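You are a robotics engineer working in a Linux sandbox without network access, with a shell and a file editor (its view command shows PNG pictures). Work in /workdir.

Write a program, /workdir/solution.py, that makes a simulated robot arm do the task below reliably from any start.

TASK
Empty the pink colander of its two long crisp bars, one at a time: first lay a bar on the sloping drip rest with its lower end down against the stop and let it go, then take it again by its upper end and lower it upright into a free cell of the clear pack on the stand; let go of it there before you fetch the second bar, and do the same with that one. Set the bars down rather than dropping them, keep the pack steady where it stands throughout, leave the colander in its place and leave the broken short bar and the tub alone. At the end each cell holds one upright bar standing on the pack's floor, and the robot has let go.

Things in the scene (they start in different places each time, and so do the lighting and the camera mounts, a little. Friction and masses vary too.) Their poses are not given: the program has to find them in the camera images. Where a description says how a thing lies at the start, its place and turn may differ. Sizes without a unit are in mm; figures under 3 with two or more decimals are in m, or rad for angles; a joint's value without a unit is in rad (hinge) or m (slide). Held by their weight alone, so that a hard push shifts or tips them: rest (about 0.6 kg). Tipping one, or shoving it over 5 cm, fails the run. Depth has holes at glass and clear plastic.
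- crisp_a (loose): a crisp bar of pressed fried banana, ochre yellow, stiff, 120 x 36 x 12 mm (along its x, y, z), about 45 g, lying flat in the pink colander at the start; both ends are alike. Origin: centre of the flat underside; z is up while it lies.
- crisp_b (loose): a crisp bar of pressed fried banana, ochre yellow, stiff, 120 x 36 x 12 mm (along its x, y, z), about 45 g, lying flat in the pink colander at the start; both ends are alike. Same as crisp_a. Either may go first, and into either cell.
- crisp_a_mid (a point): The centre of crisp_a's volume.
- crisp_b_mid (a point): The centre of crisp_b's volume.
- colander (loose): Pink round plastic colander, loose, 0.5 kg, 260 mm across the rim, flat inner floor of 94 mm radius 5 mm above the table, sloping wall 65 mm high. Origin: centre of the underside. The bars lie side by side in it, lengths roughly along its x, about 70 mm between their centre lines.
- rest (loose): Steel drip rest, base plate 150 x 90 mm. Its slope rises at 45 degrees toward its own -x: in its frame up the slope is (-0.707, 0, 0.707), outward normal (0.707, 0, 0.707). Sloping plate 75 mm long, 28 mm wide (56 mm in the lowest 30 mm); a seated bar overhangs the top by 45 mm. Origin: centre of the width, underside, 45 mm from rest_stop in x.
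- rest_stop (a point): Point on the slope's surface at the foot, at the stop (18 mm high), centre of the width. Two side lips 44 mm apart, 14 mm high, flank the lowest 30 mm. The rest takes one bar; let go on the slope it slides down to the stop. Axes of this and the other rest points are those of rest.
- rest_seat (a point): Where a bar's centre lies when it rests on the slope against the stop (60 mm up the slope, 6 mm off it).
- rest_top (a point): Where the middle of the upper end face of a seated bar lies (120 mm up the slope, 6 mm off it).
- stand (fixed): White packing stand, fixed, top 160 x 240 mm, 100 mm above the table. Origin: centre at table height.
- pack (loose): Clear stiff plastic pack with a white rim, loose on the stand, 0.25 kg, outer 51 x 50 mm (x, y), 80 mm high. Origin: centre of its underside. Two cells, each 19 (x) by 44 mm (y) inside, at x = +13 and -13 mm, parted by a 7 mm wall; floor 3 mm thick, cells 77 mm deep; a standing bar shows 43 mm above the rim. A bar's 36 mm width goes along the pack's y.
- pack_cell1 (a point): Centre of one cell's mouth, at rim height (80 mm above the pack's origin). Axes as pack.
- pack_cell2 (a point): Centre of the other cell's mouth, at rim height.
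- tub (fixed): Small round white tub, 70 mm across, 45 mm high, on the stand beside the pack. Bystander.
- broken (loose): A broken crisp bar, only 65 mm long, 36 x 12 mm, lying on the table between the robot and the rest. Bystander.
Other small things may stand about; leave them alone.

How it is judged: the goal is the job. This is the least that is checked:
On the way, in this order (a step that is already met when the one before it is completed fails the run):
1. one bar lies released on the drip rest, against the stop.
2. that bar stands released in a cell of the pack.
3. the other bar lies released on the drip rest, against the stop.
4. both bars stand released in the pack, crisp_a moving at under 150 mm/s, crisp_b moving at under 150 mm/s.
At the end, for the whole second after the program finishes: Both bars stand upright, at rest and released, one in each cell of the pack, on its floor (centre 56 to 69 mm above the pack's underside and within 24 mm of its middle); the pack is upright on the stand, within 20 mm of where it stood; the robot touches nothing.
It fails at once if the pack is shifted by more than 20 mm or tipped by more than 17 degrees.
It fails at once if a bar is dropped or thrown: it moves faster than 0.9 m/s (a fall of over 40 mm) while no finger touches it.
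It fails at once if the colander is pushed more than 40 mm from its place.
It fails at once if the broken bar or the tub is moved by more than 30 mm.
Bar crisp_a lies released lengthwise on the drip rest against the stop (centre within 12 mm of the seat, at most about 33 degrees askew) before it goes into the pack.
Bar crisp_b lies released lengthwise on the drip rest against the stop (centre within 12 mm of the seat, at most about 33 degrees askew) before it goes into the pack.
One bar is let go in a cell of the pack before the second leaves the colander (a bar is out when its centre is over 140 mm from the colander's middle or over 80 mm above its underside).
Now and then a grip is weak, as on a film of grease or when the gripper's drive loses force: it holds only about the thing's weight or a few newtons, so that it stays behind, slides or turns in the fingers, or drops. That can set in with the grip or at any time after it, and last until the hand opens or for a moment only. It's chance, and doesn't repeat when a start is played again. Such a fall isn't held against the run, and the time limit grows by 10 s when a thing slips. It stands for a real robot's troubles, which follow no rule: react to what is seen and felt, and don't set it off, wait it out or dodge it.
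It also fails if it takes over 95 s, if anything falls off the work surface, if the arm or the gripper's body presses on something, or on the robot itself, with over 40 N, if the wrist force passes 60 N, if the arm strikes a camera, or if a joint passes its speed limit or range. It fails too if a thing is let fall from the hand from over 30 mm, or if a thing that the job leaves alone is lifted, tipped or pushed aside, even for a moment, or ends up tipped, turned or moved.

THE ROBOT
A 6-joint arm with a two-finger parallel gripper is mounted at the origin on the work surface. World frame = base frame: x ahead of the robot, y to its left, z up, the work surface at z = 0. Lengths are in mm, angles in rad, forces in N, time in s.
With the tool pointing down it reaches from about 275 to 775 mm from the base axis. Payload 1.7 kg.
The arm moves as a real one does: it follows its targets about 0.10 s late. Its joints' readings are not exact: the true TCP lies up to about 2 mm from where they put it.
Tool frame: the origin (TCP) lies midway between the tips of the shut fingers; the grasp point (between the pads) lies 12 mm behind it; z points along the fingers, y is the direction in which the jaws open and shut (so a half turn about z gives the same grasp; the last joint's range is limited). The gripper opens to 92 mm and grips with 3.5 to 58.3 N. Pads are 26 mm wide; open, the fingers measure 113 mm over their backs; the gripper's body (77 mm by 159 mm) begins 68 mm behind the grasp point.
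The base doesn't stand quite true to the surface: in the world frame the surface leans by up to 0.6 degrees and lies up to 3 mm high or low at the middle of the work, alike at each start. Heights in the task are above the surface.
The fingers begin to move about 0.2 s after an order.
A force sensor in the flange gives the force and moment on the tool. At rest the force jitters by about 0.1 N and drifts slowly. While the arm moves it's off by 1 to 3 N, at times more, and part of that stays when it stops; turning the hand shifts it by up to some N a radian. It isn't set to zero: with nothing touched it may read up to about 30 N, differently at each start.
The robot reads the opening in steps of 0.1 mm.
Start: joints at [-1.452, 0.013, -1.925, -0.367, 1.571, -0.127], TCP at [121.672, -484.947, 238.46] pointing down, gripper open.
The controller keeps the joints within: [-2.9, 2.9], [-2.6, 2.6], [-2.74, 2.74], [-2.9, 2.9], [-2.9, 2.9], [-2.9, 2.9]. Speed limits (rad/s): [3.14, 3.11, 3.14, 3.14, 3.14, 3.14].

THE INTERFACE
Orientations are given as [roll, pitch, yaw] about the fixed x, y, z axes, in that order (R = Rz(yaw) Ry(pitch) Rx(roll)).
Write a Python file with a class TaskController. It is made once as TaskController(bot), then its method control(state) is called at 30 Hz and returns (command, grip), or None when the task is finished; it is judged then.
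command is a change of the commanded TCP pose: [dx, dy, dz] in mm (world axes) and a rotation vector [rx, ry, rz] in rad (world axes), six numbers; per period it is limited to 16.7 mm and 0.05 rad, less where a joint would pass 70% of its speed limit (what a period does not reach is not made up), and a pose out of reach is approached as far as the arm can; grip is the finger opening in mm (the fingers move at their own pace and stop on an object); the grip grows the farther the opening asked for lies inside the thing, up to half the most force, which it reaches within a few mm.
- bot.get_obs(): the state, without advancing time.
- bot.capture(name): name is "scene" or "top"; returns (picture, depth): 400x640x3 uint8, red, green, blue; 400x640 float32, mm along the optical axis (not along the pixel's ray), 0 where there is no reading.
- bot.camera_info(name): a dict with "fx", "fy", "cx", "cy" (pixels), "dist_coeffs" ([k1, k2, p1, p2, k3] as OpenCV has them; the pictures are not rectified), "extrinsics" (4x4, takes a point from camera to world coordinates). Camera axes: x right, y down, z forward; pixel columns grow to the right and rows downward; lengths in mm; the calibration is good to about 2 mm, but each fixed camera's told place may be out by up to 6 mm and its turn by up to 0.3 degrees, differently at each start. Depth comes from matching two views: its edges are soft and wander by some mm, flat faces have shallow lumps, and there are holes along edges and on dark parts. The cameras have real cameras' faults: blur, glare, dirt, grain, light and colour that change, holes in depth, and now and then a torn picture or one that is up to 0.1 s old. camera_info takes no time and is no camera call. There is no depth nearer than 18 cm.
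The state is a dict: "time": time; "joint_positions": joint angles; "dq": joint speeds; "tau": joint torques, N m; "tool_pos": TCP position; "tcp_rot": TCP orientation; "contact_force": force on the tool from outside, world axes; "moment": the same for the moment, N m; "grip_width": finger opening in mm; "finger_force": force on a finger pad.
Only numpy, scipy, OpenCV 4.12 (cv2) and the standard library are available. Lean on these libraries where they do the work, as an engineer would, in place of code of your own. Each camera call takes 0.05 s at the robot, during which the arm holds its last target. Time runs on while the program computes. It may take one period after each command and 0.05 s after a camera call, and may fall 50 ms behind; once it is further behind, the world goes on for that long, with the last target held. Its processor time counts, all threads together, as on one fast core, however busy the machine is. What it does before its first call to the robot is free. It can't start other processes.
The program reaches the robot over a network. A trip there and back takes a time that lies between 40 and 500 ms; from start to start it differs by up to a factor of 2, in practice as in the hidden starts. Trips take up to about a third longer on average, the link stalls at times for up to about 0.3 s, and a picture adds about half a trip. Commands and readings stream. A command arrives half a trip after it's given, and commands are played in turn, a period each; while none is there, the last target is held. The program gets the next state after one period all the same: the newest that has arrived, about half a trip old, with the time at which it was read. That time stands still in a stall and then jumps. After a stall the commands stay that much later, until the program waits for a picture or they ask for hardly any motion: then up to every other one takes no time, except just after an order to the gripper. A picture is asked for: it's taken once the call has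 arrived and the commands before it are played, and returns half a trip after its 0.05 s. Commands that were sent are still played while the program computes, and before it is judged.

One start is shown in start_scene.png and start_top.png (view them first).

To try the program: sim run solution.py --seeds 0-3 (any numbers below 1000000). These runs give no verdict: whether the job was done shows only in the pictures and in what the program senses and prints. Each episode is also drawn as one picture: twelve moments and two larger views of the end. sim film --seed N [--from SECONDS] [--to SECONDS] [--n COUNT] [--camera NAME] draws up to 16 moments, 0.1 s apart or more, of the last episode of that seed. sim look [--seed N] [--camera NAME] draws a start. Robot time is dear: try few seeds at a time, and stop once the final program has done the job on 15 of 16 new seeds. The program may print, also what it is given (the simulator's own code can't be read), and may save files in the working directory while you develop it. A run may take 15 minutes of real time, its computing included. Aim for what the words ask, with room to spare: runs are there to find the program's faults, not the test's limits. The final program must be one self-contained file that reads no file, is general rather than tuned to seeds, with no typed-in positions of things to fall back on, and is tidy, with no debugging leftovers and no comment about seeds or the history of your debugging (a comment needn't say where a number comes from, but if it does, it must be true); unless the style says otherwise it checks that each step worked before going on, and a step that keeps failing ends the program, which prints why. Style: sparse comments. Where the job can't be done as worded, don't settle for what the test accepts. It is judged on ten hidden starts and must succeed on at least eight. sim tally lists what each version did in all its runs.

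View /workdir/start_scene.png

View /workdir/start_top.png

```bash
cd /workdir; ls -la; sim --help; nproc; python3 -c "import cv2,scipy,numpy;print(cv2.__version__,scipy.__version__,numpy.__version__)"; python3 -c "import matplotlib"
```

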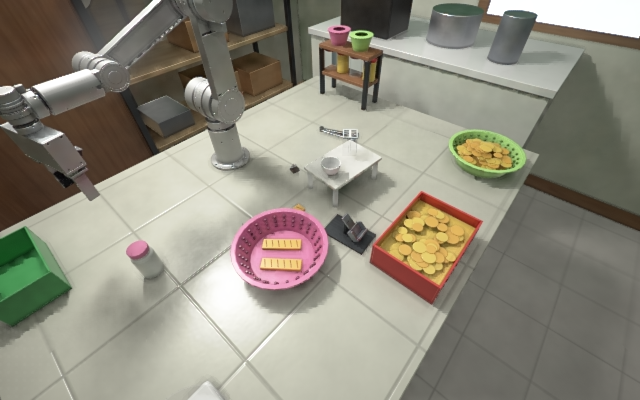

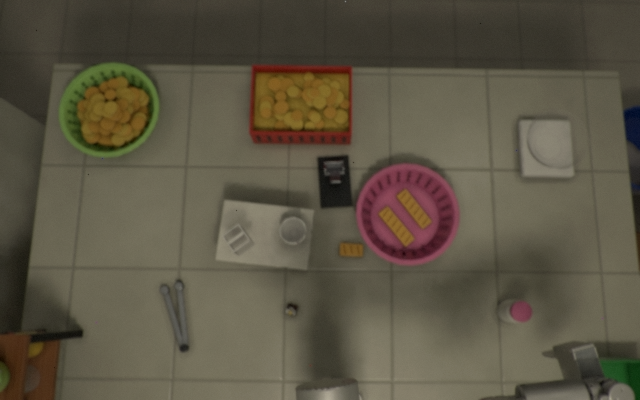

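```text
total 596
drwxr-xr-x  3 agent agent   4096 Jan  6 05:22 .
drwxr-xr-x 23 root  root    4096 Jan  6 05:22 ..
drwxr-xr-x  2 agent agent   4096 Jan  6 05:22 pics
-rw-r--r--  1 agent agent 303985 Jan  1  1970 start_scene.png
-rw-r--r--  1 agent agent 288492 Jan  1  1970 start_top.png
usage: sim [-h] {run,look,film,tally} ...

positional arguments:
  {run,look,film,tally}

options:
  -h, --help            show this help message and exit
4
4.12.0 1.16.1 2.3.5
Traceback (most recent call last):
  File "<string>", line 1, in <module>
    import matplotlib
ModuleNotFoundError: No module named 'matplotlib'
```

```bash
cd /workdir; for c in run look film tally; do sim $c --help; done; ls pics; sim tally
```

```text
usage: sim run [-h] [--seeds SEEDS] [--film] program

positional arguments:
  program

options:
  -h, --help     show this help message and exit
  --seeds SEEDS
  --film
usage: sim look [-h] [--seed SEED] [--camera CAMERA]

options:
  -h, --help       show this help message and exit
  --seed SEED
  --camera CAMERA
usage: sim film [-h] [--seed SEED] [--from START] [--to STOP] [--n N]
                [--camera CAMERA]

options:
  -h, --help       show this help message and exit
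  --seed SEED
  --from START
  --to STOP
  --n N
  --camera CAMERA
usage: sim tally [-h] [program]

positional arguments:
  program

options:
  -h, --help  show this help message and exit
no runs yet
```

```bash
cd /workdir; mkdir -p data; cat > cap.py <<'E'
import numpy as np, pickle, os, time
class TaskController:
    def __init__(s, bot):
        s.bot=bot; s.n=0
    def control(s, st):
        b=s.bot
        d={'obs':st}
        for c in ('top','scene'):
            d[c+'_info']=b.camera_info(c)
            d[c]=[]
            for i in range(5):
                d[c].append(b.capture(c))
            print(c, b.get_obs()['time'])
        print(st); print(d['top_info'], d['scene_info'])
        name='data/cap_%d.pkl'%(time.time()*1000)
        pickle.dump(d,open(name,'wb')); print(name)
        return None
E
time sim run cap.py --seeds 0-7; ls -la data pics
```

```text
seed 0: ran (3.21 s)
  peaks (forces smoothed over 0.04 s; joint_speed as a share of its limit): {'wrist_N': 0.01, 'joint_speed': 0.0}
  printed:
    top 0.9083
    scene 1.875
    {'time': 0.0, 'joint_positions': array([-1.45180203,  0.01329103, -1.92600921, -0.36720103,  1.57080114,
           -0.1268099 ]), 'dq': array([ 0.00073387, -0.00046555, -0.00168395, -0.00116543, -0.00147719,
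           -0.00030217]), 'tau': array([-1.23612194e-02, -1.71034124e+01,  1.31276256e+01, -3.22000882e+00,
           -1.34824432e-02,  1.84845232e-02]), 'tool_pos': array([ 121.6420417 , -484.70217365,  237.95636405]), 'tcp_rot': array([-3.14142310e+00,  1.29181557e-03, -1.32499203e+00]), 'contact_force': array([  9.75441304,  18.37444651, -30.75336878]), 'moment': array([ 0.63658512, -0.0372872 ,  0.18052849]), 'finger_force': 0.0, 'grip_width': 91.94999999999999}
    {'fx': 502.8888888888889, 'fy': 502.8888888888889, 'cx': 334.5, 'cy': 212.05555555555557, 'dist_coeffs': array([-0.0103,  0.    ,  0.    ,  0.    ,  0.    ]), 'extrinsics': array([[-7.28311073e-03, -9.79602265e-01,  2.00814238e-01,
             2.59647829e+02],
           [-9.99971839e-01,  7.49827057e-03,  3.10820596e-04,
            -5.91391892e+00],
           [-1.81024005e-03, -2.00806319e-01, -9.79629290e-01,
             1.39356054e+03],
           [ 0.00000000e+00,  0.00000000e+00,  0.00000000e+00,
             1.00000000e+00]])} {'fx': 293.11111111111114, 'fy': 293.11111111111114, 'cx': 323.3666666666667, 'cy': 195.91111111111113, 'dist_coeffs': array([0., 0., 0., 0., 0.]), 'extrinsics': array([[ 7.64926272e-01,  4.57143669e-01, -4.53770277e-01,
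             9.20341012e+02],
           [ 6.44095129e-01, -5.36948245e-01,  5.44819279e-01,
            -4.86476878e+02],
           [ 5.40952984e-03, -7.09017805e-01, -7.05169830e-01,
             7.58764666e+02],
           [ 0.00000000e+00,  0.00000000e+00,  0.00000000e+00,
             1.00000000e+00]])}
    data/cap_1799212991513.pkl
seed 1: ran (2.73 s)
  peaks (forces smoothed over 0.04 s; joint_speed as a share of its limit): {'wrist_N': 0.01, 'joint_speed': 0.0}
  printed:
    top 0.6917
    scene 1.3917
    {'time': 0.0, 'joint_positions': array([-1.45179736,  0.01329532, -1.92601573, -0.36720568,  1.57080246,
           -0.12679753]), 'dq': array([-0.00040486,  0.00033717, -0.00144108, -0.00054863,  0.00169152,
            0.00113464]), 'tau': array([-2.29575875e-03, -1.71642782e+01,  1.31505985e+01, -3.21311570e+00,
            3.78089039e-02,  4.31421488e-02]), 'tool_pos': array([ 121.64445307, -484.70033135,  237.95196236]), 'tcp_rot': array([-3.14142103e+00,  1.29775133e-03, -1.32499972e+00]), 'contact_force': array([  2.63306087, -17.78322165,  -7.93735777]), 'moment': array([ 0.04961869, -0.01365652,  0.06006438]), 'finger_force': 0.0, 'grip_width': 91.94999999999999}
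    {'fx': 502.8888888888889, 'fy': 502.8888888888889, 'cx': 334.5, 'cy': 212.05555555555557, 'dist_coeffs': array([-0.0103,  0.    ,  0.    ,  0.    ,  0.    ]), 'extrinsics': array([[-3.86382239e-02, -9.77425372e-01,  2.07717907e-01,
             2.42087793e+02],
           [-9.99175282e-01,  4.03882173e-02,  4.18890220e-03,
             4.59546268e+00],
           [-1.24836953e-02, -2.07384747e-01, -9.78179802e-01,
             1.41460658e+03],
           [ 0.00000000e+00,  0.00000000e+00,  0.00000000e+00,
             1.00000000e+00]])} {'fx': 293.11111111111114, 'fy': 293.11111111111114, 'cx': 323.3666666666667, 'cy': 195.91111111111113, 'dist_coeffs': array([0., 0., 0., 0., 0.]), 'extrinsics': array([[ 7.78186889e-01,  4.28258017e-01, -4.59369390e-01,
             9.23232962e+02],
           [ 6.27929479e-01, -5.17295875e-01,  5.81471880e-01,
            -5.07775419e+02],
           [ 1.13901037e-02, -7.40945375e-01, -6.71468702e-01,
             7.20333312e+02],
           [ 0.00000000e+00,  0.00000000e+00,  0.00000000e+00,
             1.00000000e+00]])}
    data/cap_1799212991614.pkl
seed 2: ran (2.65 s)
  peaks (forces smoothed over 0.04 s; joint_speed as a share of its limit): {'wrist_N': 0.01, 'joint_speed': 0.0}
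  printed:
    top 0.7
    scene 1.325
    {'time': 0.0, 'joint_positions': array([-1.45179107,  0.01329548, -1.92601272, -0.36720146,  1.57079737,
           -0.12679378]), 'dq': array([-0.0006102 , -0.00069094,  0.00101224,  0.00011403,  0.00089363,
           -0.00151299]), 'tau': array([-1.21944745e-02, -1.72051928e+01,  1.31258117e+01, -3.22093414e+00,
           -9.27073549e-03, -3.35168411e-02]), 'tool_pos': array([ 121.64637921, -484.69976535,  237.95252138]), 'tcp_rot': array([-3.14142591e+00,  1.29975469e-03, -1.32499717e+00]), 'contact_force': array([ -0.73265179,  -6.55754729, -26.46258627]), 'moment': array([ 0.11253434, -0.40562678,  0.0986274 ]), 'finger_force': 0.0, 'grip_width': 91.94999999999999}
    {'fx': 502.8888888888889, 'fy': 502.8888888888889, 'cx': 334.5, 'cy': 212.05555555555557, 'dist_coeffs': array([-0.0103,  0.    ,  0.    ,  0.    ,  0.    ]), 'extrinsics': array([[-9.59953104e-02, -9.74196912e-01,  2.04267659e-01,
             2.53503463e+02],
           [-9.95381294e-01,  9.41561752e-02, -1.87268076e-02,
             2.15347190e+01],
           [-9.89463374e-04, -2.05121893e-01, -9.78735935e-01,
             1.41999614e+03],
           [ 0.00000000e+00,  0.00000000e+00,  0.00000000e+00,
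             1.00000000e+00]])} {'fx': 293.11111111111114, 'fy': 293.11111111111114, 'cx': 323.3666666666667, 'cy': 195.91111111111113, 'dist_coeffs': array([0., 0., 0., 0., 0.]), 'extrinsics': array([[ 7.59348041e-01,  4.52275432e-01, -4.67800691e-01,
             9.39685757e+02],
           [ 6.50555022e-01, -5.42051075e-01,  5.31938713e-01,
            -4.80277362e+02],
           [-1.29890566e-02, -7.08256709e-01, -7.05835476e-01,
             7.44602042e+02],
           [ 0.00000000e+00,  0.00000000e+00,  0.00000000e+00,
             1.00000000e+00]])}
    data/cap_1799212991042.pkl
seed 3: ran (2.61 s)
  peaks (forces smoothed over 0.04 s; joint_speed as a share of its limit): {'wrist_N': 0.01, 'joint_speed': 0.0}
  printed:
    top 0.6167
    scene 1.2833
    {'time': 0.0, 'joint_positions': array([-1.4517956 ,  0.01329464, -1.92601739, -0.367202  ,  1.57080875,
           -0.1268    ]), 'dq': array([-0.00088139,  0.00086964,  0.0001453 ,  0.00044182, -0.00042945,
           -0.00112629]), 'tau': array([-5.10430565e-02, -1.72739335e+01,  1.31153548e+01, -3.16886004e+00,
            1.26324408e-02, -6.73818834e-03]), 'tool_pos': array([ 121.64654168, -484.69858739,  237.95074924]), 'tcp_rot': array([-3.14141420e+00,  1.30158498e-03, -1.32499549e+00]), 'contact_force': array([8.75381156, 0.15819377, 1.19523279]), 'moment': array([-0.01449814, -0.11119746,  0.07736855]), 'finger_force': 0.0, 'grip_width': 91.94999999999999}
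    {'fx': 502.8888888888889, 'fy': 502.8888888888889, 'cx': 334.5, 'cy': 212.05555555555557, 'dist_coeffs': array([-0.0103,  0.    ,  0.    ,  0.    ,  0.    ]), 'extrinsics': array([[ 2.30917389e-02, -9.83842784e-01,  1.77539145e-01,
             2.66530868e+02],
           [-9.99704759e-01, -2.13809886e-02,  1.15433130e-02,
             4.73376077e+00],
           [-7.56084282e-03, -1.77753283e-01, -9.84046038e-01,
             1.42088949e+03],
           [ 0.00000000e+00,  0.00000000e+00,  0.00000000e+00,
             1.00000000e+00]])} {'fx': 293.11111111111114, 'fy': 293.11111111111114, 'cx': 323.3666666666667, 'cy': 195.91111111111113, 'dist_coeffs': array([0., 0., 0., 0., 0.]), 'extrinsics': array([[ 7.60670072e-01,  4.55383590e-01, -4.62608720e-01,
             9.38906379e+02],
           [ 6.49138638e-01, -5.33915367e-01,  5.41805693e-01,
            -4.95721848e+02],
           [-2.64482997e-04, -7.12432571e-01, -7.01740524e-01,
             7.45828602e+02],
           [ 0.00000000e+00,  0.00000000e+00,  0.00000000e+00,
             1.00000000e+00]])}
    data/cap_1799212990691.pkl
seed 4: ran (2.71 s)
  peaks (forces smoothed over 0.04 s; joint_speed as a share of its limit): {'wrist_N': 0.01, 'joint_speed': 0.0}
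  printed:
    top 0.675
    scene 1.375
    {'time': 0.0, 'joint_positions': array([-1.45179626,  0.01329551, -1.92601404, -0.36719825,  1.57080343,
           -0.12680032]), 'dq': array([-2.69544452e-04,  4.36824921e-04, -5.03289909e-04, -1.21512241e-03,
           -8.64177848e-04,  8.95324852e-05]), 'tau': array([ -0.02028924, -17.24120659,  13.11514691,  -3.20252735,
            -0.05078108,  -0.02548171]), 'tool_pos': array([ 121.64507299, -484.6990764 ,  237.95121402]), 'tcp_rot': array([-3.14141931e+00,  1.30352419e-03, -1.32499583e+00]), 'contact_force': array([-22.00558655,  -2.01642828,  -6.5552364 ]), 'moment': array([-0.10897567,  0.60934688,  0.19200418]), 'finger_force': 0.0, 'grip_width': 91.94999999999999}
    {'fx': 502.8888888888889, 'fy': 502.8888888888889, 'cx': 334.5, 'cy': 212.05555555555557, 'dist_coeffs': array([-0.0103,  0.    ,  0.    ,  0.    ,  0.    ]), 'extrinsics': array([[ 8.21157251e-02, -9.74568492e-01,  2.08502425e-01,
             2.43135216e+02],
           [-9.96622458e-01, -8.04722143e-02,  1.63676333e-02,
            -8.51755362e+00],
           [ 8.27272141e-04, -2.09142240e-01, -9.77884880e-01,
             1.41795881e+03],
           [ 0.00000000e+00,  0.00000000e+00,  0.00000000e+00,
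             1.00000000e+00]])} {'fx': 293.11111111111114, 'fy': 293.11111111111114, 'cx': 323.3666666666667, 'cy': 195.91111111111113, 'dist_coeffs': array([0., 0., 0., 0., 0.]), 'extrinsics': array([[ 7.50696364e-01,  4.48030586e-01, -4.85513711e-01,
             9.36478551e+02],
           [ 6.60626618e-01, -5.14910258e-01,  5.46296529e-01,
            -4.70637990e+02],
           [-5.23843630e-03, -7.30846099e-01, -6.82522189e-01,
             7.45537985e+02],
           [ 0.00000000e+00,  0.00000000e+00,  0.00000000e+00,
             1.00000000e+00]])}
    data/cap_1799212997295.pkl
seed 5: ran (3.35 s)
  peaks (forces smoothed over 0.04 s; joint_speed as a share of its limit): {'wrist_N': 0.01, 'joint_speed': 0.0}
  printed:
    top 1.0667
    scene 1.9833
    {'time': 0.0, 'joint_positions': array([-1.45179525,  0.01329056, -1.92601526, -0.36720912,  1.57080432,
           -0.12680619]), 'dq': array([ 0.00035788,  0.00178477, -0.00083772, -0.00194982,  0.00040336,
           -0.00032806]), 'tau': array([-1.56980387e-02, -1.73262773e+01,  1.30686561e+01, -3.18113385e+00,
           -6.32388727e-02,  2.15276269e-02]), 'tool_pos': array([ 121.64601308, -484.70105163,  237.95523862]), 'tcp_rot': array([-3.14142027e+00,  1.28891038e-03, -1.32498895e+00]), 'contact_force': array([  4.0492857 , -21.55548506,  -4.27094245]), 'moment': array([-1.46522359, -0.13873081, -0.69807698]), 'finger_force': 0.0, 'grip_width': 91.94999999999999}
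    {'fx': 502.8888888888889, 'fy': 502.8888888888889, 'cx': 334.5, 'cy': 212.05555555555557, 'dist_coeffs': array([-0.0103,  0.    ,  0.    ,  0.    ,  0.    ]), 'extrinsics': array([[-1.60349160e-02, -9.80196030e-01,  1.97379390e-01,
             2.52063935e+02],
           [-9.99810623e-01,  1.35413194e-02, -1.39767977e-02,
             1.64652879e+01],
           [ 1.10272242e-02, -1.97566127e-01, -9.80227538e-01,
             1.40572944e+03],
           [ 0.00000000e+00,  0.00000000e+00,  0.00000000e+00,
             1.00000000e+00]])} {'fx': 293.11111111111114, 'fy': 293.11111111111114, 'cx': 323.3666666666667, 'cy': 195.91111111111113, 'dist_coeffs': array([0., 0., 0., 0., 0.]), 'extrinsics': array([[ 7.70939346e-01,  4.51255176e-01, -4.49467787e-01,
             9.26708943e+02],
           [ 6.36655716e-01, -5.26116977e-01,  5.63799987e-01,
            -4.98639308e+02],
           [ 1.79450293e-02, -7.20811829e-01, -6.92898465e-01,
             7.44618087e+02],
           [ 0.00000000e+00,  0.00000000e+00,  0.00000000e+00,
             1.00000000e+00]])}
    data/cap_1799212997566.pkl
seed 6: ran (2.78 s)
  peaks (forces smoothed over 0.04 s; joint_speed as a share of its limit): {'wrist_N': 0.01, 'joint_speed': 0.0}
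  printed:
    top 0.625
    scene 1.45
    {'time': 0.0, 'joint_positions': array([-1.45180245,  0.01328979, -1.92601542, -0.367204  ,  1.57079582,
           -0.12679459]), 'dq': array([-9.79766250e-04,  1.46661452e-03,  8.63998243e-05, -1.34514141e-03,
           -6.31694548e-04,  2.12381915e-04]), 'tau': array([ -0.03472258, -17.24610561,  13.12274066,  -3.15902978,
             0.03515101,   0.02067347]), 'tool_pos': array([ 121.6404886 , -484.70097327,  237.95451647]), 'tcp_rot': array([-3.14142815e+00,  1.29447543e-03, -1.32500775e+00]), 'contact_force': array([-9.43720035, 24.57035023,  2.70424445]), 'moment': array([ 0.76486174,  0.35968217, -0.65899267]), 'finger_force': 0.0, 'grip_width': 91.94999999999999}
    {'fx': 502.8888888888889, 'fy': 502.8888888888889, 'cx': 334.5, 'cy': 212.05555555555557, 'dist_coeffs': array([-0.0103,  0.    ,  0.    ,  0.    ,  0.    ]), 'extrinsics': array([[ 1.25774628e-02, -9.82265417e-01,  1.87073404e-01,
             2.79224384e+02],
           [-9.99920446e-01, -1.25338697e-02,  1.41589064e-03,
            -9.53973197e+00],
           [ 9.53973276e-04, -1.87076330e-01, -9.82344917e-01,
             1.40813001e+03],
           [ 0.00000000e+00,  0.00000000e+00,  0.00000000e+00,
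             1.00000000e+00]])} {'fx': 293.11111111111114, 'fy': 293.11111111111114, 'cx': 323.3666666666667, 'cy': 195.91111111111113, 'dist_coeffs': array([0., 0., 0., 0., 0.]), 'extrinsics': array([[ 7.72972069e-01,  4.43659568e-01, -4.53519976e-01,
             9.22022656e+02],
           [ 6.34394161e-01, -5.31897175e-01,  5.60918393e-01,
            -4.92253046e+02],
           [ 7.63081718e-03, -7.21284675e-01, -6.92596699e-01,
             7.51292714e+02],
           [ 0.00000000e+00,  0.00000000e+00,  0.00000000e+00,
             1.00000000e+00]])}
    data/cap_1799212997934.pkl
seed 7: ran (2.94 s)
  peaks (forces smoothed over 0.04 s; joint_speed as a share of its limit): {'wrist_N': 0.01, 'joint_speed': 0.0}
  printed:
    top 0.7667
    scene 1.6083
    {'time': 0.0, 'joint_positions': array([-1.45180074,  0.01329567, -1.92601642, -0.36721092,  1.57080347,
           -0.12680468]), 'dq': array([-7.46215198e-04,  1.09093759e-04,  5.20935997e-05, -3.31796237e-04,
            1.26126608e-03, -1.25401750e-03]), 'tau': array([ -0.02149448, -17.19377355,  13.08511908,  -3.11476405,
            -0.04483646,  -0.06463198]), 'tool_pos': array([ 121.64315007, -484.70164217,  237.95248731]), 'tcp_rot': array([-3.14142055e+00,  1.29346789e-03, -1.32499596e+00]), 'contact_force': array([  5.18719331, -17.2338949 ,   1.86390268]), 'moment': array([-0.40226816, -0.142137  , -0.15485695]), 'finger_force': 0.0, 'grip_width': 91.94999999999999}
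    {'fx': 502.8888888888889, 'fy': 502.8888888888889, 'cx': 334.5, 'cy': 212.05555555555557, 'dist_coeffs': array([-0.0103,  0.    ,  0.    ,  0.    ,  0.    ]), 'extrinsics': array([[ 1.02644883e-01, -9.71822010e-01,  2.12193331e-01,
             2.38925134e+02],
           [-9.94709752e-01, -1.01153488e-01,  1.79019770e-02,
            -4.78360537e+00],
           [ 4.06656033e-03, -2.12908322e-01, -9.77063718e-01,
             1.39858645e+03],
           [ 0.00000000e+00,  0.00000000e+00,  0.00000000e+00,
             1.00000000e+00]])} {'fx': 293.11111111111114, 'fy': 293.11111111111114, 'cx': 323.3666666666667, 'cy': 195.91111111111113, 'dist_coeffs': array([0., 0., 0., 0., 0.]), 'extrinsics': array([[ 7.92592966e-01,  4.08886387e-01, -4.52336504e-01,
             9.14690229e+02],
           [ 6.09480072e-01, -5.53375664e-01,  5.67723010e-01,
            -5.03540857e+02],
           [-1.81778028e-02, -7.25663349e-01, -6.87809764e-01,
             7.19662945e+02],
           [ 0.00000000e+00,  0.00000000e+00,  0.00000000e+00,
             1.00000000e+00]])}
    data/cap_1799212998014.pkl
8 run
data:
total 140040
drwxr-xr-x 2 agent agent     4096 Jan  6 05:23 .
drwxr-xr-x 4 agent agent     4096 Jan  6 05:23 ..
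-rw-r--r-- 1 agent agent 17922394 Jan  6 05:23 cap_1799212990691.pkl
-rw-r--r-- 1 agent agent 17922394 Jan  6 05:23 cap_1799212991042.pkl
-rw-r--r-- 1 agent agent 17922394 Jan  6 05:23 cap_1799212991513.pkl
-rw-r--r-- 1 agent agent 17922394 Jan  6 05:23 cap_1799212991614.pkl
-rw-r--r-- 1 agent agent 17922394 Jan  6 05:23 cap_1799212997295.pkl
-rw-r--r-- 1 agent agent 17922394 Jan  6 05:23 cap_1799212997566.pkl
-rw-r--r-- 1 agent agent 17922394 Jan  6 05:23 cap_1799212997934.pkl
-rw-r--r-- 1 agent agent 17922394 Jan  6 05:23 cap_1799212998014.pkl

pics:
total 8
drwxr-xr-x 2 agent agent 4096 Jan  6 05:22 .
drwxr-xr-x 4 agent agent 4096 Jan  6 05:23 ..

real	0m13.323s
user	0m0.019s
sys	0m0.007s
```

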